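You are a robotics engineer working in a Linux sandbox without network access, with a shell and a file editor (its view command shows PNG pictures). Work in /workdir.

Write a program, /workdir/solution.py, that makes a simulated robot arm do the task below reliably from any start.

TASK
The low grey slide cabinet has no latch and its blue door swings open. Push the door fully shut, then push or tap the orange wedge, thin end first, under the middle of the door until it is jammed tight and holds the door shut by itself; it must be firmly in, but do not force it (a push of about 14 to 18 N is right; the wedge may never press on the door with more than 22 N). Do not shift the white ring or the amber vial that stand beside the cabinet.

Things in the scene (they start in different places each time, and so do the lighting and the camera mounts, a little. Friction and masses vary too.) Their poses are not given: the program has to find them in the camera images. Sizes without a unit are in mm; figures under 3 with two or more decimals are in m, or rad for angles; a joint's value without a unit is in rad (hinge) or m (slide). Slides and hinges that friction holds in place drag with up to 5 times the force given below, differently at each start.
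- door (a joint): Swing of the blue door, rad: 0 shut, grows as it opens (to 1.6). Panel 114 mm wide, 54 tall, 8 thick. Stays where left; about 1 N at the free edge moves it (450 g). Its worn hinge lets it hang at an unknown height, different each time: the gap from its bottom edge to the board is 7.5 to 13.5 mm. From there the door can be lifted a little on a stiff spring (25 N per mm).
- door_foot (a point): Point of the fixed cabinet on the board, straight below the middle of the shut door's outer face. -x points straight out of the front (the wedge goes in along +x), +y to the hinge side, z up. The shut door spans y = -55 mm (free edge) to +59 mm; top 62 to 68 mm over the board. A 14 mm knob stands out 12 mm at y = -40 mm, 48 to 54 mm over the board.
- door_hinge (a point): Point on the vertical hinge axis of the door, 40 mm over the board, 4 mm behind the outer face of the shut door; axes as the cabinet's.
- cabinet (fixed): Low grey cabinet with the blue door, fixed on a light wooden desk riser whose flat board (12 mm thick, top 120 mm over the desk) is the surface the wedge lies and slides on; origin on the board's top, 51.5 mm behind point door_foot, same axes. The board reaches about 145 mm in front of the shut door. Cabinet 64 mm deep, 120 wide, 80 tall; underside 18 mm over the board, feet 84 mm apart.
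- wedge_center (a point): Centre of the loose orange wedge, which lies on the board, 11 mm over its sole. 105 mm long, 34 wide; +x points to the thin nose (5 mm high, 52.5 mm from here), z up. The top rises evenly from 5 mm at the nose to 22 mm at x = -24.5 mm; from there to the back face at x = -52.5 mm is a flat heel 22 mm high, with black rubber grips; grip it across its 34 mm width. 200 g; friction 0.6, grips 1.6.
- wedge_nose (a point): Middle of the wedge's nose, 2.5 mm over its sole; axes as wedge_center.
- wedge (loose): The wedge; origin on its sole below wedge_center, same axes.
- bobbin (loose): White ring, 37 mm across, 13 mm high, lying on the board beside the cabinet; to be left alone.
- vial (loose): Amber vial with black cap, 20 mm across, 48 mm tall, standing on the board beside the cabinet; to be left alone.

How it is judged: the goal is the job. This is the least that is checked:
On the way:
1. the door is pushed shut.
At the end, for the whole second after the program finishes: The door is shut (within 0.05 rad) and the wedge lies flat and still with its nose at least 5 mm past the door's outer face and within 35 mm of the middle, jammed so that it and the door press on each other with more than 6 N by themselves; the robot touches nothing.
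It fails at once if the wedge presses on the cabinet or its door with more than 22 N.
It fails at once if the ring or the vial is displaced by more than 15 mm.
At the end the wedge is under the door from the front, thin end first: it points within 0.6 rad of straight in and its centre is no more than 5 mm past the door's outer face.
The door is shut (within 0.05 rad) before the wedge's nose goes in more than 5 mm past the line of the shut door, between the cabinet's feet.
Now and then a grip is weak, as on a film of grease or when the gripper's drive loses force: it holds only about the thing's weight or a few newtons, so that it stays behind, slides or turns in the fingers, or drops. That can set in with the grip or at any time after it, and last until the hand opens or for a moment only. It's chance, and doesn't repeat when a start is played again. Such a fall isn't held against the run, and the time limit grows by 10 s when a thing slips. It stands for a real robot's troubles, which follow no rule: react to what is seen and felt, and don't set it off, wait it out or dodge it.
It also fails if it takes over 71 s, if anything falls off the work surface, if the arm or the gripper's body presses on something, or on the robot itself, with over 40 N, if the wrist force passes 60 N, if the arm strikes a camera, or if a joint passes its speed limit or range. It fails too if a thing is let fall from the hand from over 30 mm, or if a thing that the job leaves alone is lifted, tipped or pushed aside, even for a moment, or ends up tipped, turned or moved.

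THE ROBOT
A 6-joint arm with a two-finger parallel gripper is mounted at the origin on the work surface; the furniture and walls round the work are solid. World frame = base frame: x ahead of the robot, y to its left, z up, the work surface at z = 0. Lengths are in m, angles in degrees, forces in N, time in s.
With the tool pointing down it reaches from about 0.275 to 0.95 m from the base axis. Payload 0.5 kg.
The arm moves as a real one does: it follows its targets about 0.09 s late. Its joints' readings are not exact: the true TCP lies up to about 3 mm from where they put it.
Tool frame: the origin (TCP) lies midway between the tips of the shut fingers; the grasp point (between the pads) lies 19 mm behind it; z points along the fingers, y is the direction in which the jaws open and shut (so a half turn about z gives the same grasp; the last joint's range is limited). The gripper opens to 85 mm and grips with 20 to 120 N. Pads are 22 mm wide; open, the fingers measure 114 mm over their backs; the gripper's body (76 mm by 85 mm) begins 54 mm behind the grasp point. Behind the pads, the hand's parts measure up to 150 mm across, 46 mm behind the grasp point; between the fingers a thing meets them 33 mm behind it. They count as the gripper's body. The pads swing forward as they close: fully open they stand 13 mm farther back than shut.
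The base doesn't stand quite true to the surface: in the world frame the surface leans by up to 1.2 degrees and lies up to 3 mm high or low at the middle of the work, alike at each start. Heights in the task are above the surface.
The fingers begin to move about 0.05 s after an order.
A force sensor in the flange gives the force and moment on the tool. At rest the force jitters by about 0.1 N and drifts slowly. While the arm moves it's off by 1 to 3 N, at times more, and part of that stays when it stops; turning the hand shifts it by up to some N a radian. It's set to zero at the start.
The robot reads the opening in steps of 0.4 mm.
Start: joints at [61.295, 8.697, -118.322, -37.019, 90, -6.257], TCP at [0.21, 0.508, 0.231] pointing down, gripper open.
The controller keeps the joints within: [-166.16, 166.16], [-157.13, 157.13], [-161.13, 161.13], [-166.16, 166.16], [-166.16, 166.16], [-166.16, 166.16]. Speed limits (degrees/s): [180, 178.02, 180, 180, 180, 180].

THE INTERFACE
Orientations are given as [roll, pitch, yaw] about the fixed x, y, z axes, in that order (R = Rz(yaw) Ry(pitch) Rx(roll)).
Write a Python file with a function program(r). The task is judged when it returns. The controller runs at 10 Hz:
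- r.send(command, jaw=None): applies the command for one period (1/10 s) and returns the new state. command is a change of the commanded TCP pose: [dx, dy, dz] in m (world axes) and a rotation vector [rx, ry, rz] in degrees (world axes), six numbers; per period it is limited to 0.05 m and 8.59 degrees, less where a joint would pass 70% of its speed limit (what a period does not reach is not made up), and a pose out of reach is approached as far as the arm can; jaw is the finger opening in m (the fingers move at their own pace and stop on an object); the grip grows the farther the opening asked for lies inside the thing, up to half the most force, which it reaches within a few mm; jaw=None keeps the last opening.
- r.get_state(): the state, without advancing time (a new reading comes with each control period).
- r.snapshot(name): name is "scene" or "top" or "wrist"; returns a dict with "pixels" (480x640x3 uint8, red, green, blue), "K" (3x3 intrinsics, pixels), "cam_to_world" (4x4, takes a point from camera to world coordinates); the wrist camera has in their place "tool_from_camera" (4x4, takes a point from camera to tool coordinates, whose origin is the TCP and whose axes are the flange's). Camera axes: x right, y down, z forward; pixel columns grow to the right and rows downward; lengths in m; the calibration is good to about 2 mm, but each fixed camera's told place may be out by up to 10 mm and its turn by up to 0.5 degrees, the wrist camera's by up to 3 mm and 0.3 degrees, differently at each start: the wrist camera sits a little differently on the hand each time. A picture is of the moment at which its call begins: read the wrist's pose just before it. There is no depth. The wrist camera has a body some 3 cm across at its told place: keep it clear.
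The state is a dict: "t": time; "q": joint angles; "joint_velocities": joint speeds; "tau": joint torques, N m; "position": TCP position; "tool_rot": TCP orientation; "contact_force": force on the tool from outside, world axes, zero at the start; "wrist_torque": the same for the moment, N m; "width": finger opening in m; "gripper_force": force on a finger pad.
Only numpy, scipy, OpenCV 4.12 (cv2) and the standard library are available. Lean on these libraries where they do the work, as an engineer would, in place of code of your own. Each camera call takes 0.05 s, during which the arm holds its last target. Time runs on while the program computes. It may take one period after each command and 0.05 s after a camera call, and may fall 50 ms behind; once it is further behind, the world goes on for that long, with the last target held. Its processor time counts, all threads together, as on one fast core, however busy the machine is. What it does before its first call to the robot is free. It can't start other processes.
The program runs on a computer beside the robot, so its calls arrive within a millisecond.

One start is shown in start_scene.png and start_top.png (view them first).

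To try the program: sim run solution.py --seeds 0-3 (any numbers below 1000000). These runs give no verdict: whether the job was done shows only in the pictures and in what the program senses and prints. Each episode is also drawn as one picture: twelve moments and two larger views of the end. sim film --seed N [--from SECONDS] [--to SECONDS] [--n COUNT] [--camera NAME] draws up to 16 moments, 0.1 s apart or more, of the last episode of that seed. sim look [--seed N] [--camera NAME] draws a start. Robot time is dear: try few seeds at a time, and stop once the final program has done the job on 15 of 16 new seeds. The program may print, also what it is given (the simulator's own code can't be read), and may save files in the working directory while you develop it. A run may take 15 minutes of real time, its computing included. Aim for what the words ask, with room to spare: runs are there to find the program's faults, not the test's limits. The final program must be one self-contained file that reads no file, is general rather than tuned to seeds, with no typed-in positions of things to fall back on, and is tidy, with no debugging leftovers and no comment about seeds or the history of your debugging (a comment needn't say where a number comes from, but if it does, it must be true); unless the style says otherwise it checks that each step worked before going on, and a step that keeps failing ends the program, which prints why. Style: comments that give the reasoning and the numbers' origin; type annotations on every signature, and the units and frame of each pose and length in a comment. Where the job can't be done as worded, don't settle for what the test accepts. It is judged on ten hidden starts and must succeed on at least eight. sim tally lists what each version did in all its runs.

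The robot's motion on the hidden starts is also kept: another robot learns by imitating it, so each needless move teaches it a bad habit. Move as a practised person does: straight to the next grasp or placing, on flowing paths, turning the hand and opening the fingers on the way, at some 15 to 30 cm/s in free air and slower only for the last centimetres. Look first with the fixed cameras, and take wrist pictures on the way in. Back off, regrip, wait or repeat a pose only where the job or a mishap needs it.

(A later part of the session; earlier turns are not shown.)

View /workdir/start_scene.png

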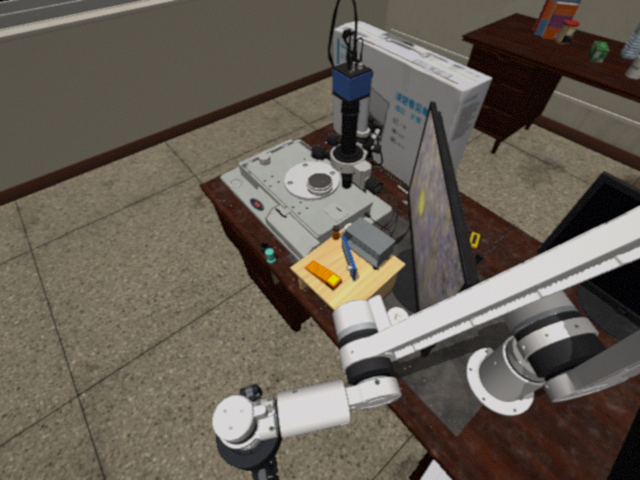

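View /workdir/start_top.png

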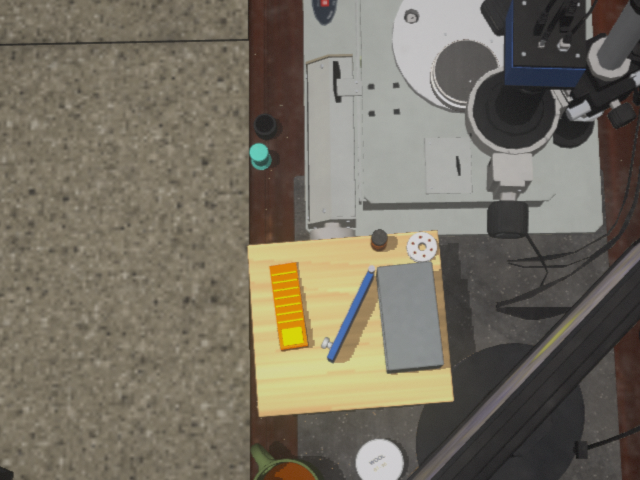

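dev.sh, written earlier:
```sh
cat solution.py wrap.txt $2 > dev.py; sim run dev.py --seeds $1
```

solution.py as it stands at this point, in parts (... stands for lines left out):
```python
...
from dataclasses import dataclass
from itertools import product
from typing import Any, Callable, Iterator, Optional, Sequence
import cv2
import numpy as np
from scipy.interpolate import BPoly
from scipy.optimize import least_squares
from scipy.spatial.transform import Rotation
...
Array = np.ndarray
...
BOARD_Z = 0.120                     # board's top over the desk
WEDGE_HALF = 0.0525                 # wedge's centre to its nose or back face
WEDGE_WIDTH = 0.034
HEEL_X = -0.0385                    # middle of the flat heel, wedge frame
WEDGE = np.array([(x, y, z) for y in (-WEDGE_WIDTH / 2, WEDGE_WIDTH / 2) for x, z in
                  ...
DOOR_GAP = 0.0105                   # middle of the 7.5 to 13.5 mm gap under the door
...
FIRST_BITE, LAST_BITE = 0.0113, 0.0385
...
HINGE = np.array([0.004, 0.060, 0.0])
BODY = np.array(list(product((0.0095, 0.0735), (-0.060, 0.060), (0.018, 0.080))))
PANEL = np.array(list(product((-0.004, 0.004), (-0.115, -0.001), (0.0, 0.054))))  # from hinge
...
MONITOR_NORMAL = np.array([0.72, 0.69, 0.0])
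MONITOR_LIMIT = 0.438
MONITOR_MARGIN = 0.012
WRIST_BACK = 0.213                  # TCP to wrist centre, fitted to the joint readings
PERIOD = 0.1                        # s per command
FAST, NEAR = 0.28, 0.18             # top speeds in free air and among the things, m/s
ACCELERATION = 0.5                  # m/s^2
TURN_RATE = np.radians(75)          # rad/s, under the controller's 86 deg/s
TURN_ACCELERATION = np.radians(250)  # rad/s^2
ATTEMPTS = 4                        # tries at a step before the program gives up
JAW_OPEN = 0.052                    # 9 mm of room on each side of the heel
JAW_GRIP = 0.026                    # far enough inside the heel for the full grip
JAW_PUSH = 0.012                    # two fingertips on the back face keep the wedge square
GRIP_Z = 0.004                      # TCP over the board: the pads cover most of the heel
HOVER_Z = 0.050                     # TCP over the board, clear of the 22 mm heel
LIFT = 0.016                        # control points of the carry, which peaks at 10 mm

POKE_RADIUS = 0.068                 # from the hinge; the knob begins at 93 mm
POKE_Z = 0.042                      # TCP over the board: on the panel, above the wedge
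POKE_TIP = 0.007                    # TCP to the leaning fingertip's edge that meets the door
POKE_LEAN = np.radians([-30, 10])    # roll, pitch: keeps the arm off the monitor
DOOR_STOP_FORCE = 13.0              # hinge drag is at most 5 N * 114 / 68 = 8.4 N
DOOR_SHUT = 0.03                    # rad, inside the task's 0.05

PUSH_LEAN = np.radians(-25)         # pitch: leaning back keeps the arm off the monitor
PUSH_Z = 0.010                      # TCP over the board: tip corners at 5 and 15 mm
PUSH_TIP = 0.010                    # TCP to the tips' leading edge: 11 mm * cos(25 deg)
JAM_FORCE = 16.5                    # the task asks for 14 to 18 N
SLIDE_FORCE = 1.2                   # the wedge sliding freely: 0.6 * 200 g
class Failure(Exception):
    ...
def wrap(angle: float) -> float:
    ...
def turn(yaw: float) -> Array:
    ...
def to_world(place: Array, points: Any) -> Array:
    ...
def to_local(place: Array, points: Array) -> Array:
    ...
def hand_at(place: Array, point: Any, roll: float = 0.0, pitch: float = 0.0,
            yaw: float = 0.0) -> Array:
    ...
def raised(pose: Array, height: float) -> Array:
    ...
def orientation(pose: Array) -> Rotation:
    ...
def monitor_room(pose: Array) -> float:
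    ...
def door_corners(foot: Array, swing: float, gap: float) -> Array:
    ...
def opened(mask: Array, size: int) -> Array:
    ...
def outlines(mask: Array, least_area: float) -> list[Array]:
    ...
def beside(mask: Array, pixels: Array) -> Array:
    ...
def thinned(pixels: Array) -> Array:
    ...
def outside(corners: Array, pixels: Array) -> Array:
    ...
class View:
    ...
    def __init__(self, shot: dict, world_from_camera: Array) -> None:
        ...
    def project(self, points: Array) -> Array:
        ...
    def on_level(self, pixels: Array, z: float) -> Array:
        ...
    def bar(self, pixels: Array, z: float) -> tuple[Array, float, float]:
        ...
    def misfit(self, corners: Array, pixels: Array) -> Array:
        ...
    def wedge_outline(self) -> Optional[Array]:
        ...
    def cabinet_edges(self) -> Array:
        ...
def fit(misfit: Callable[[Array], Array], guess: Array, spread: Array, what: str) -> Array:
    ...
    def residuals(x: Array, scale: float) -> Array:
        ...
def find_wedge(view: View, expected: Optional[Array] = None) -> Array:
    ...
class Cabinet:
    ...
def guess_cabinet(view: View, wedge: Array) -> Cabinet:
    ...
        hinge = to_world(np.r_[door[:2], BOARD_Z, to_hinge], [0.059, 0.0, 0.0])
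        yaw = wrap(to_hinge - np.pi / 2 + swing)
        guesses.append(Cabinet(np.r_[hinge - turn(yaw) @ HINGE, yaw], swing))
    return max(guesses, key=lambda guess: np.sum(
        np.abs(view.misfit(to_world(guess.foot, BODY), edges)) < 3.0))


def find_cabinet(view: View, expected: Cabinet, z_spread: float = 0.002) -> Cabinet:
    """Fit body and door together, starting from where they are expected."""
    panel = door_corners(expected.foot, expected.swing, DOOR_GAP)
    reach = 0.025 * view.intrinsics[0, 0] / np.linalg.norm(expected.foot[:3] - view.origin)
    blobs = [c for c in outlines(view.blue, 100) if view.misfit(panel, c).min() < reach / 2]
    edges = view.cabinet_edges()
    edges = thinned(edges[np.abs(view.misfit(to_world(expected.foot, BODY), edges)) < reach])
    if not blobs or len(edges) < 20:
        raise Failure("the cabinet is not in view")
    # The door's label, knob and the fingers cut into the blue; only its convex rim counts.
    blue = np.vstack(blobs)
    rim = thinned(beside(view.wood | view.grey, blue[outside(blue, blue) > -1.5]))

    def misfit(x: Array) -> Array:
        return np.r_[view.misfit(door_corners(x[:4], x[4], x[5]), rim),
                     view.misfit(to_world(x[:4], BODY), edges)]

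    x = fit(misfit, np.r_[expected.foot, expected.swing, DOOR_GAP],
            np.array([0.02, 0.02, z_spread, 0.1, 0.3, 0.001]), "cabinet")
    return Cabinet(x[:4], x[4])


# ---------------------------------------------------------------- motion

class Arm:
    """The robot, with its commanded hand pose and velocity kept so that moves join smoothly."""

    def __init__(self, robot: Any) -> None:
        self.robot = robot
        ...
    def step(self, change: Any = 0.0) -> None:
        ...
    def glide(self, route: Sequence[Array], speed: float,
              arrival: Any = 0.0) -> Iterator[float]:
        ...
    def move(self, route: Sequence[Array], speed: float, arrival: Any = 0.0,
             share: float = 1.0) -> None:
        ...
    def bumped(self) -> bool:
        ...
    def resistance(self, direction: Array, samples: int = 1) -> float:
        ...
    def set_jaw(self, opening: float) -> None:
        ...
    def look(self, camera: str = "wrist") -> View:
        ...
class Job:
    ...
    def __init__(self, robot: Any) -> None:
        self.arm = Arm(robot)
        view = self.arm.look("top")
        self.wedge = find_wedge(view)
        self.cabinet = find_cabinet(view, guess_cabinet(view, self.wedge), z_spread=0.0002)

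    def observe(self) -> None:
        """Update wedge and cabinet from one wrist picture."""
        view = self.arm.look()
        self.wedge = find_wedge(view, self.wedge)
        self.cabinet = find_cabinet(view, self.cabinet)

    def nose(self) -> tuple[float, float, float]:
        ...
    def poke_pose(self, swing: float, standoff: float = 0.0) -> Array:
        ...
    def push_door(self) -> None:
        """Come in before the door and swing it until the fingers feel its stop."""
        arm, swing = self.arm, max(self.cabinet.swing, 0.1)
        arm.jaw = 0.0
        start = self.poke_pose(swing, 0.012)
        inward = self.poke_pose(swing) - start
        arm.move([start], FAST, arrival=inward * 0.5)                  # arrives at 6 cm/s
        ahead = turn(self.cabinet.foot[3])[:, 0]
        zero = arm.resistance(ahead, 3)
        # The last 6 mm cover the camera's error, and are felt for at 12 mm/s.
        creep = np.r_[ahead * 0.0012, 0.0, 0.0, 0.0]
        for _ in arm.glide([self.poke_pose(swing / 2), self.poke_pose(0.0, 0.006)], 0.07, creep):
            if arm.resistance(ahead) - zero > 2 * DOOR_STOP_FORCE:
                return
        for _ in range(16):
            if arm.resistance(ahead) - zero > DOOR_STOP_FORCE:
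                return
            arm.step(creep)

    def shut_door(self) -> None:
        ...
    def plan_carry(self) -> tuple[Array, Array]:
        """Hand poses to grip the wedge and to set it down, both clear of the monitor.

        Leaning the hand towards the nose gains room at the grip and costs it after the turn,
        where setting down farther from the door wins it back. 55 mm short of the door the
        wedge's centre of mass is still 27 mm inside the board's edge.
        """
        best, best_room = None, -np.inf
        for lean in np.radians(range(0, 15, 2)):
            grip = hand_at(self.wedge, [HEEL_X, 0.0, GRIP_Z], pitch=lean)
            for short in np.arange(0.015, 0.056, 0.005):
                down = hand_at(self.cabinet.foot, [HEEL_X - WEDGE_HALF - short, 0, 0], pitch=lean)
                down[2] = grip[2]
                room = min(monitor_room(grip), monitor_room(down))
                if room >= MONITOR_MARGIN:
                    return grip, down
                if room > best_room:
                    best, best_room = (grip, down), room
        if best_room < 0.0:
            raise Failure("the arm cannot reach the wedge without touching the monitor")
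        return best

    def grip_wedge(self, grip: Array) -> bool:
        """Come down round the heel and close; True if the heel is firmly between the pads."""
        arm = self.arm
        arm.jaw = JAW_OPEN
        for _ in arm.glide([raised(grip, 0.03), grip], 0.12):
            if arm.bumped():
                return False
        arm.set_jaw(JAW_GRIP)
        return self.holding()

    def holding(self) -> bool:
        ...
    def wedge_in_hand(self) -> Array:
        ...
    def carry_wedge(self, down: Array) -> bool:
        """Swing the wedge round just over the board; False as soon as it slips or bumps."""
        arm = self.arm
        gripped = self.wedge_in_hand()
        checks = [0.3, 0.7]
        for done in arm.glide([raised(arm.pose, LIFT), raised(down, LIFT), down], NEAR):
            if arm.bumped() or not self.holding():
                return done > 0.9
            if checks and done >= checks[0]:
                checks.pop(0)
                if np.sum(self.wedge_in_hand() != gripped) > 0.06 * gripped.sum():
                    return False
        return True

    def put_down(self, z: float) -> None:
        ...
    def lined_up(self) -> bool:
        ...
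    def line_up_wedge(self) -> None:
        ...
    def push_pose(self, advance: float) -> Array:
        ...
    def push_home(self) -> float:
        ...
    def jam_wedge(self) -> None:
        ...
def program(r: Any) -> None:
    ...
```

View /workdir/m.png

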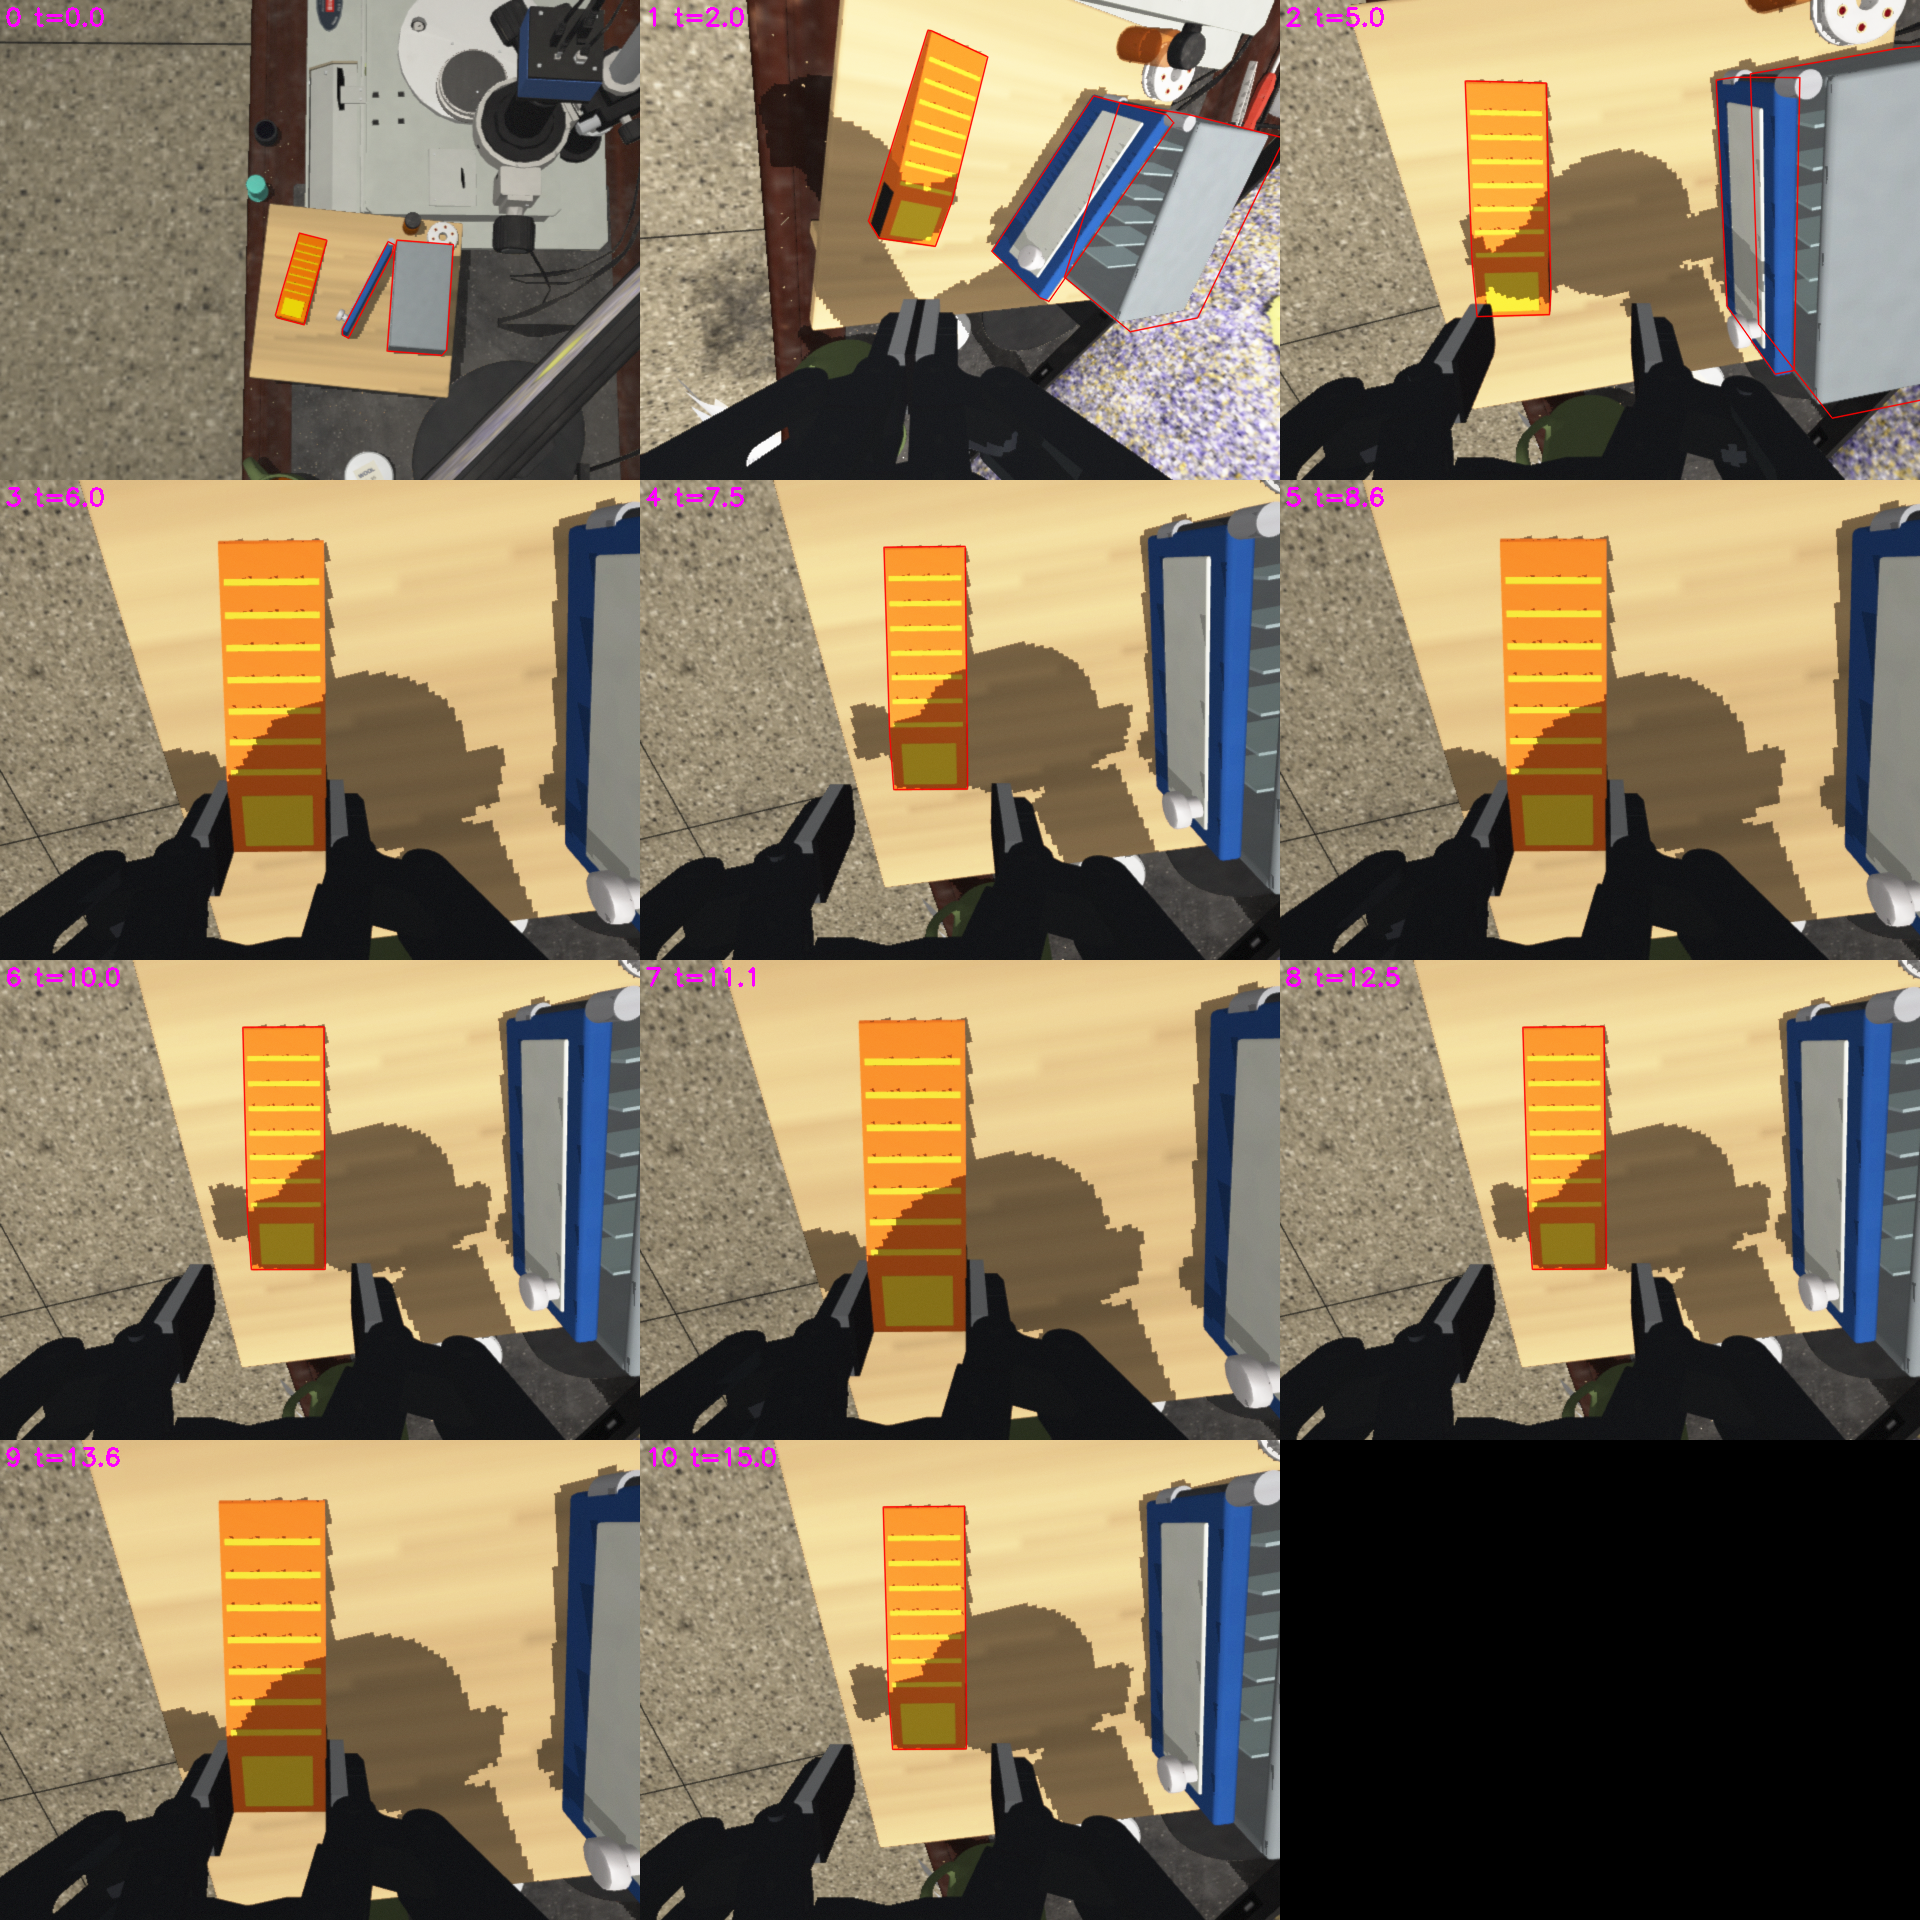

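```bash
cd /workdir; python3 - <<'E'
s=open('solution.py').read()
a=s.index('def find_cabinet');b=s.index('# ---------------------------------------------------------------- motion')
s=s[:a]+'''def find_cabinet(view: View, expected: Cabinet, z: float) -> Cabinet:
    """Fit body and door together, from where they are expected, on a board at height z."""
    foot = np.r_[expected.foot[:2], z, expected.foot[3]]
    panel = door_corners(foot, expected.swing, DOOR_GAP)
    # The top camera's estimate may be some 20 mm out; reach is that in pixels.
    reach = 0.020 * view.intrinsics[0, 0] / np.linalg.norm(foot[:3] - view.origin)
    blobs = [c for c in outlines(view.blue, 100) if view.misfit(panel, c).min() < reach / 2]
    if not blobs:
        raise Failure("the door is not in view")
    # The door's label, knob and the fingers cut into the blue; only its convex rim counts.
    blue = np.vstack(blobs)
    rim = thinned(beside(view.wood | view.grey, blue[outside(blue, blue) > -1.5]))
    edges = view.cabinet_edges()
    edges = thinned(edges[np.abs(view.misfit(to_world(foot, BODY), edges)) < reach])

    def misfit(x: Array) -> Array:      # x: foot's x, y and yaw, door's swing and gap
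        place = np.array([x[0], x[1], z, x[2]])
        return np.r_[view.misfit(door_corners(place, x[3], x[4]), rim),
                     view.misfit(to_world(place, BODY), edges)]

    x = fit(misfit, np.r_[foot[[0, 1, 3]], expected.swing, DOOR_GAP],
            np.array([0.01, 0.01, 0.002, 0.2, 0.001]), "cabinet")
    return Cabinet(np.array([x[0], x[1], z, x[2]]), x[3])


'''+s[b:]
s=s.replace("guess_cabinet(view, self.wedge), z_spread=0.0002)","guess_cabinet(view, self.wedge), BOARD_Z)")
s=s.replace("find_cabinet(view, self.cabinet)","find_cabinet(view, self.cabinet, self.wedge[2])")
s=s.replace('''        arm.set_jaw(JAW_GRIP)
        return self.holding()''','''        # The pads swing forward as they squeeze; rise with them, or they press the wedge
        # onto the board with some 20 N.
        arm.jaw = JAW_GRIP
        for rise in (0.0, 0.0008, 0.0012):
            arm.step(raised(np.zeros(6), rise))
        return self.holding()''')
s=s.replace("if arm.bumped() or not self.holding():","if not self.holding() or (done > 0.25 and arm.bumped()):")
s=s.replace("down[2] = grip[2]","down[2] = grip[2] + 0.001")
s=s.replace("POKE_TIP = 0.007","POKE_TIP = 0.009").replace("ahead * 0.0012","ahead * 0.0016").replace("at 12 mm/s","at 16 mm/s").replace("range(16)","range(12)")
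open('solution.py','w').write(s)
s=open('wrap.txt').read()
s=s.replace("x.copy(),g.copy()","(x.copy() if what=='wedge' else np.r_[x[:2],[f for f in R.fits if f[1]=='wedge'][-1][2][2],x[2:]]),g.copy()")
open('wrap.txt','w').write(s)
E
sh dev.sh 0; python3 an.py 1 "grip_wedge carry_wedge set_jaw jam_wedge push_home put_down line_up_wedge"
```

View /workdir/m.png

```text
seed 0: ran (14.1 s)
  peaks (forces smoothed over 0.04 s; joint_speed as a share of its limit): {'wrist_N': 22.21, 'joint_speed': 0.39}
  printed:
    The wedge slipped or bumped; setting it down to look again.
    Stopped: the door is not in view.
    log 1
seed 0 drawn, picture: /workdir/pics/film_30_0.png
1 run
0 0.0 wedge [ 0.5137  0.1717  0.12   -0.2561] 0.25 0.016
0 0.0 cabinet [ 0.4849  0.0753  0.12   -1.6237  0.4128  0.0101] 0.75 0.028
1 2.05 wedge [ 0.503   0.1671  0.1228 -0.2557] 0.4 0.016
1 2.05 cabinet [ 0.4742  0.0685  0.1228 -1.625   0.4373  0.0133] 0.7 0.048
2 5.1 wedge [ 0.5026  0.1691  0.1229 -0.2518] 0.45 0.016
2 5.1 cabinet [ 0.4743  0.0703  0.1229 -1.6265  0.0265  0.0105] 0.54 0.036
4 8.7 wedge [ 0.4991  0.1616  0.1226 -0.5159] 0.34 0.02
8 11.8 wedge [ 0.4756  0.1397  0.1233 -1.6104] 0.37 0.02
9 12.75 wedge [ 0.4761  0.1397  0.1221 -1.6058] 0.37 0.012
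 5.25 grip_wedge  [-91.3 -12.4  49.6] c  7.4 [357.   1. 346.] F [7.  4.3 0.4] w52.1 g0 [33. 23.]
 5.35 grip_wedge  [-96.4 -12.1  45.2] c  7.8 [358.   0. 346.] F [4.9 4.7 1.5] w52.1 g0 [30. 22.]
 5.45 grip_wedge  [-100.3  -12.7   38.1] c  9.3 [359.   0. 346.] F [5.1 4.  0.8] w52.1 g0 [25. 20.]
 5.55 grip_wedge  [-102.9  -13.    29. ] c 10.2 [359.   0. 345.] F [4.5 4.4 1.8] w52.1 g0 [22. 20.]
 5.65 grip_wedge  [-104.3  -13.3   18.9] c  9.0 [  0.   0. 345.] F [5.  3.7 0.9] w52.1 g0 [19. 20.]
 5.75 grip_wedge  [-105.   -13.9   10.1] c  4.1 [  0.   0. 345.] F [5.5 4.6 0.2] w52.1 g0 [17. 20.]
 5.85 grip_wedge  [-106.   -14.4    5.5] c  0.0 [  0.   0. 345.] F [ 5.1  4.7 -0.5] w46.2 g0 [17. 20.]
 5.95 grip_wedge  [-107.6  -14.3    5.6] c  0.8 [  0.   0. 346.] F [ 8.2 -3.2 16.1] w32.8 g61 [17. 21.]
 6.05 grip_wedge  [-107.6  -14.3    5.7] c  1.2 [  0.   0. 346.] F [ 9.3 -1.5 12.8] w32.8 g60 [17. 21.]
 6.20 carry_wedge [-107.6  -14.6    5.6] c  1.3 [  0.   0. 346.] F [4.4 6.8 0.6] w32.8 g49 [17. 21.]
 6.30 carry_wedge [-107.3  -16.2    5.6] c  1.5 [  0.   0. 345.] F [ 4.8  4.6 -1.3] w33.9 g13 [17. 21.]
 6.40 carry_wedge [-107.4  -16.8    7.1] c  1.6 [  0.   0. 345.] F [ 4.5  4.6 -1.5] w33.9 g12 [17. 20.]
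 6.50 carry_wedge [-107.5  -16.5    9.3] c  1.6 [  0.   0. 343.] F [ 4.8  3.5 -1.4] w33.9 g11 [18. 20.]
 6.60 carry_wedge [-107.8  -15.7   11.3] c  1.6 [  0.   0. 340.] F [ 5.4  4.1 -1.2] w33.9 g11 [18. 21.]
 6.70 carry_wedge [-108.   -15.    12.7] c  1.5 [  0.   0. 336.] F [ 5.1  5.7 -0.5] w33.9 g10 [19. 22.]
 6.80 put_down    [-108.2  -14.4   13.8] c  0.8 [  0.   0. 333.] F [ 5.7  3.9 -1.3] w33.5 g13 [20. 22.]
 6.90 put_down    [-108.3  -14.    14.3] c  0.0 [  0.   0. 331.] F [ 6.   3.7 -0.2] w33.5 g13 [20. 22.]
 7.00 put_down    [-108.4  -13.7   14.6] c  1.5 [  0.   0. 331.] F [ 5.8  3.5 -1.2] w33.5 g13 [20. 23.]
 7.10 put_down    [-108.4  -13.5   14.7] c  1.5 [  0.   0. 330.] F [ 6.3  3.3 -1.1] w33.5 g13 [20. 23.]
 7.20 put_down    [-108.5  -12.3   14.8] c  1.5 [  0.   0. 330.] F [7.8 2.6 0.9] w33.5 g13 [20. 23.]
 7.30 put_down    [-108.7  -11.8   13.1] c  1.5 [  0.   0. 330.] F [8.4 3.2 1.1] w33.5 g15 [20. 23.]
 7.40 put_down    [-108.8  -11.4   11.1] c  1.5 [  0.   0. 330.] F [8.4 3.  2.1] w33.5 g16 [20. 24.]
 7.50 put_down    [-108.9  -11.     9.4] c  1.5 [  0.   0. 330.] F [8.1 3.3 1.7] w33.5 g14 [20. 24.]
 7.60 put_down    [-108.8  -10.4    8. ] c  1.5 [  0.   0. 330.] F [8.  3.1 1.2] w33.5 g13 [20. 24.]
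 7.70 put_down    [-108.6  -10.     6.7] c  1.5 [  0.   0. 330.] F [7.4 3.5 1.2] w33.9 g13 [20. 24.]
 7.80 set_jaw     [-108.5  -10.4    5. ] c  0.0 [  0.   0. 330.] F [5.7 4.6 0.3] w39.7 g0 [20. 24.]
 7.90 set_jaw     [-108.2  -11.3    4.2] c  0.0 [  0.   0. 330.] F [5.9 4.2 0.3] w51.7 g0 [19. 24.]
 8.00 set_jaw     [-108.2  -11.6    4. ] c  0.0 [  0.   0. 330.] F [6.1 4.4 0.4] w52.1 g0 [19. 23.]
 8.10 line_up_wed [-108.2  -11.6    3.9] c  2.6 [  0.   0. 330.] F [5.7 4.8 0.6] w52.1 g0 [19. 23.]
 8.20 line_up_wed [-107.4  -13.3    4.2] c  6.7 [  0.   0. 330.] F [ 6.1  4.1 -0.5] w52.1 g0 [19. 23.]
 8.30 line_up_wed [-106.7  -15.3   10. ] c  9.1 [  0.   0. 330.] F [ 6.6  4.7 -1.1] w52.1 g0 [19. 22.]
 8.40 line_up_wed [-107.   -14.3   21.2] c 10.0 [  0.   0. 330.] F [6.7 4.1 0.3] w52.1 g0 [22. 22.]
 8.50 line_up_wed [-107.5  -12.6   33.3] c  9.1 [  0.   0. 330.] F [ 5.9  4.4 -0.3] w52.1 g0 [25. 22.]
 8.60 line_up_wed [-107.8  -12.    42.9] c  6.7 [  0.   0. 330.] F [ 7.   4.6 -0.6] w52.1 g0 [28. 23.]
 8.70 line_up_wed [-107.8  -11.7   49.1] c  2.6 [  0.   0. 330.] F [6.7 4.3 0.2] w52.1 g0 [30. 23.]
 8.85 grip_wedge  [-107.8  -11.8   51. ] c  0.5 [  0.   0. 330.] F [ 6.2  4.3 -0.7] w52.1 g0 [31. 23.]
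 8.95 grip_wedge  [-107.9  -11.6   51. ] c  5.3 [  0.   0. 330.] F [ 6.7  2.9 -0.6] w52.1 g0 [31. 23.]
 9.05 grip_wedge  [-108.7   -9.    48.9] c  8.8 [  0. 359. 330.] F [7.  3.8 1.2] w52.1 g0 [30. 24.]
 9.15 grip_wedge  [-108.4  -10.2   38.2] c 10.5 [  0.   0. 330.] F [6.4 5.  1. ] w52.1 g0 [27. 23.]
 9.25 grip_wedge  [-108.2  -12.2   25.5] c 10.3 [  0.   0. 330.] F [6.5 4.3 0.4] w52.1 g0 [23. 23.]
 9.35 grip_wedge  [-108.5  -12.8   15.1] c  8.0 [  0.   0. 330.] F [ 6.5  5.  -0.2] w52.1 g0 [21. 23.]
 9.45 grip_wedge  [-108.9  -13.7    7.2] c  3.2 [  0.   0. 330.] F [6.3 4.3 0.3] w52.1 g0 [19. 23.]
 9.55 grip_wedge  [-109.3  -14.3    4.1] c  0.0 [  0.   0. 330.] F [ 6.4  4.4 -0.2] w46.2 g0 [19. 23.]
 9.65 grip_wedge  [-110.1  -14.1    4.5] c  0.8 [  0.   0. 330.] F [10.3 -4.7 16.6] w32.8 g60 [19. 23.]
 9.75 grip_wedge  [-110.1  -14.1    4.6] c  1.2 [  0.   0. 330.] F [10.4  0.1  7.2] w32.8 g59 [19. 23.]
 9.90 carry_wedge [-110.   -14.8    4.6] c  1.5 [  0.   0. 330.] F [ 5.9  5.  -0.6] w32.8 g59 [19. 23.]
10.00 carry_wedge [-109.6  -16.     5.5] c  1.8 [  0.   0. 330.] F [ 6.2  4.3 -2.9] w32.8 g60 [19. 23.]
10.10 carry_wedge [-109.5  -16.4    7.6] c  2.0 [  0.   0. 329.] F [ 6.4  4.8 -2.2] w32.8 g60 [19. 22.]
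10.20 carry_wedge [-109.4  -16.8    9.3] c  2.0 [  0.   0. 327.] F [ 6.3  3.7 -3.3] w32.8 g60 [19. 22.]
10.30 carry_wedge [-109.6  -16.1   11.1] c  1.9 [  0.   0. 323.] F [ 7.4  4.2 -2.1] w32.8 g60 [20. 23.]
10.45 carry_wedge [-109.9  -15.    12.8] c  1.8 [  0.   0. 317.] F [ 6.6  3.4 -3.3] w32.8 g60 [21. 24.]
10.55 carry_wedge [-110.2  -14.1   13.5] c  1.7 [  0.   0. 312.] F [ 8.   4.  -2.1] w32.8 g60 [22. 24.]
10.65 carry_wedge [-110.7  -12.6   14.7] c  1.8 [  0.   0. 305.] F [ 8.9  3.6 -1.8] w32.8 g60 [23. 26.]
10.75 carry_wedge [-110.7  -10.7   15.9] c  1.9 [  0.   0. 298.] F [10.   2.1 -1.7] w32.8 g60 [24. 26.]
10.85 carry_wedge [-110.4   -8.7   16.7] c  2.0 [  0.   0. 290.] F [10.1  1.4 -3.1] w32.8 g60 [24. 27.]
10.95 carry_wedge [-109.9   -7.5   15.4] c  2.2 [  0.   0. 284.] F [10.1  2.6 -2.4] w32.8 g60 [25. 28.]
11.05 carry_wedge [-109.5   -6.6   13.4] c  2.2 [  0.   0. 278.] F [ 9.4  2.3 -2.1] w32.8 g60 [25. 29.]
11.20 carry_wedge [-109.2   -5.5   11.1] c  2.2 [  0.   0. 273.] F [ 9.2 -0.1 -2.6] w32.8 g60 [25. 29.]
11.30 carry_wedge [-109.1   -4.7    9.6] c  1.9 [  0.   0. 270.] F [10.5  0.  -1.6] w32.8 g60 [25. 30.]
11.40 carry_wedge [-108.9   -4.1    7.7] c  1.4 [  0.   0. 268.] F [10.3  0.2 -2.1] w32.8 g60 [25. 30.]
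11.50 carry_wedge [-108.3   -2.8    6.4] c  0.6 [  0.   0. 267.] F [ 9.9 -0.  -3.2] w32.8 g60 [25. 30.]
11.60 set_jaw     [-107.6   -1.3    5.8] c  0.0 [  0.   0. 267.] F [10.1 -0.4  0.2] w38.6 g0 [26. 31.]
11.70 set_jaw     [-107.2   -0.     6.2] c  0.0 [  0.   0. 267.] F [10.2  0.1  0. ] w51.7 g0 [26. 31.]
11.80 set_jaw     [-106.9    0.2    6.1] c  0.0 [  0.   0. 267.] F [9.8 0.4 0.2] w52.1 g0 [26. 31.]
11.95 jam_wedge   [-105.5    1.3    6.1] c  2.4 [  0. 359. 267.] F [10.9  1.3 -0.3] w52.1 g0 [27. 31.]
12.05 jam_wedge   [-106.6    1.3    6.1] c  5.9 [  0. 357. 266.] F [10.7 -0.1 -0.9] w52.1 g0 [32. 38.]
12.15 jam_wedge   [-112.4    1.     7.1] c  7.4 [  0. 354. 266.] F [11.1  1.5  0.2] w52.1 g0 [42. 53.]
12.25 jam_wedge   [-120.2    0.6    8.4] c  7.4 [  0. 349. 266.] F [9.2 0.3 0.8] w52.1 g0 [54. 72.]
12.35 jam_wedge   [-127.9    0.     9.6] c  6.4 [  0. 344. 266.] F [9.4 1.  0.8] w52.1 g0 [66. 91.]
12.45 jam_wedge   [-134.5   -0.5   10.4] c  4.7 [  0. 341. 266.] F [ 9.9 -1.1  2.6] w52.1 g0 [ 76. 107.]
12.55 jam_wedge   [-139.2   -0.8   11. ] c  2.9 [  0. 338. 266.] F [9.1 0.1 2.6] w52.1 g0 [ 83. 119.]
12.65 jam_wedge   [-141.9   -1.1   11.3] c  1.2 [  0. 336. 267.] F [9.7 0.6 2.2] w46.2 g0 [ 87. 127.]
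12.75 jam_wedge   [-143.1   -1.9   11.2] c  0.2 [  0. 335. 267.] F [10.1 -0.1  2.5] w31.3 g0 [ 89. 130.]
```

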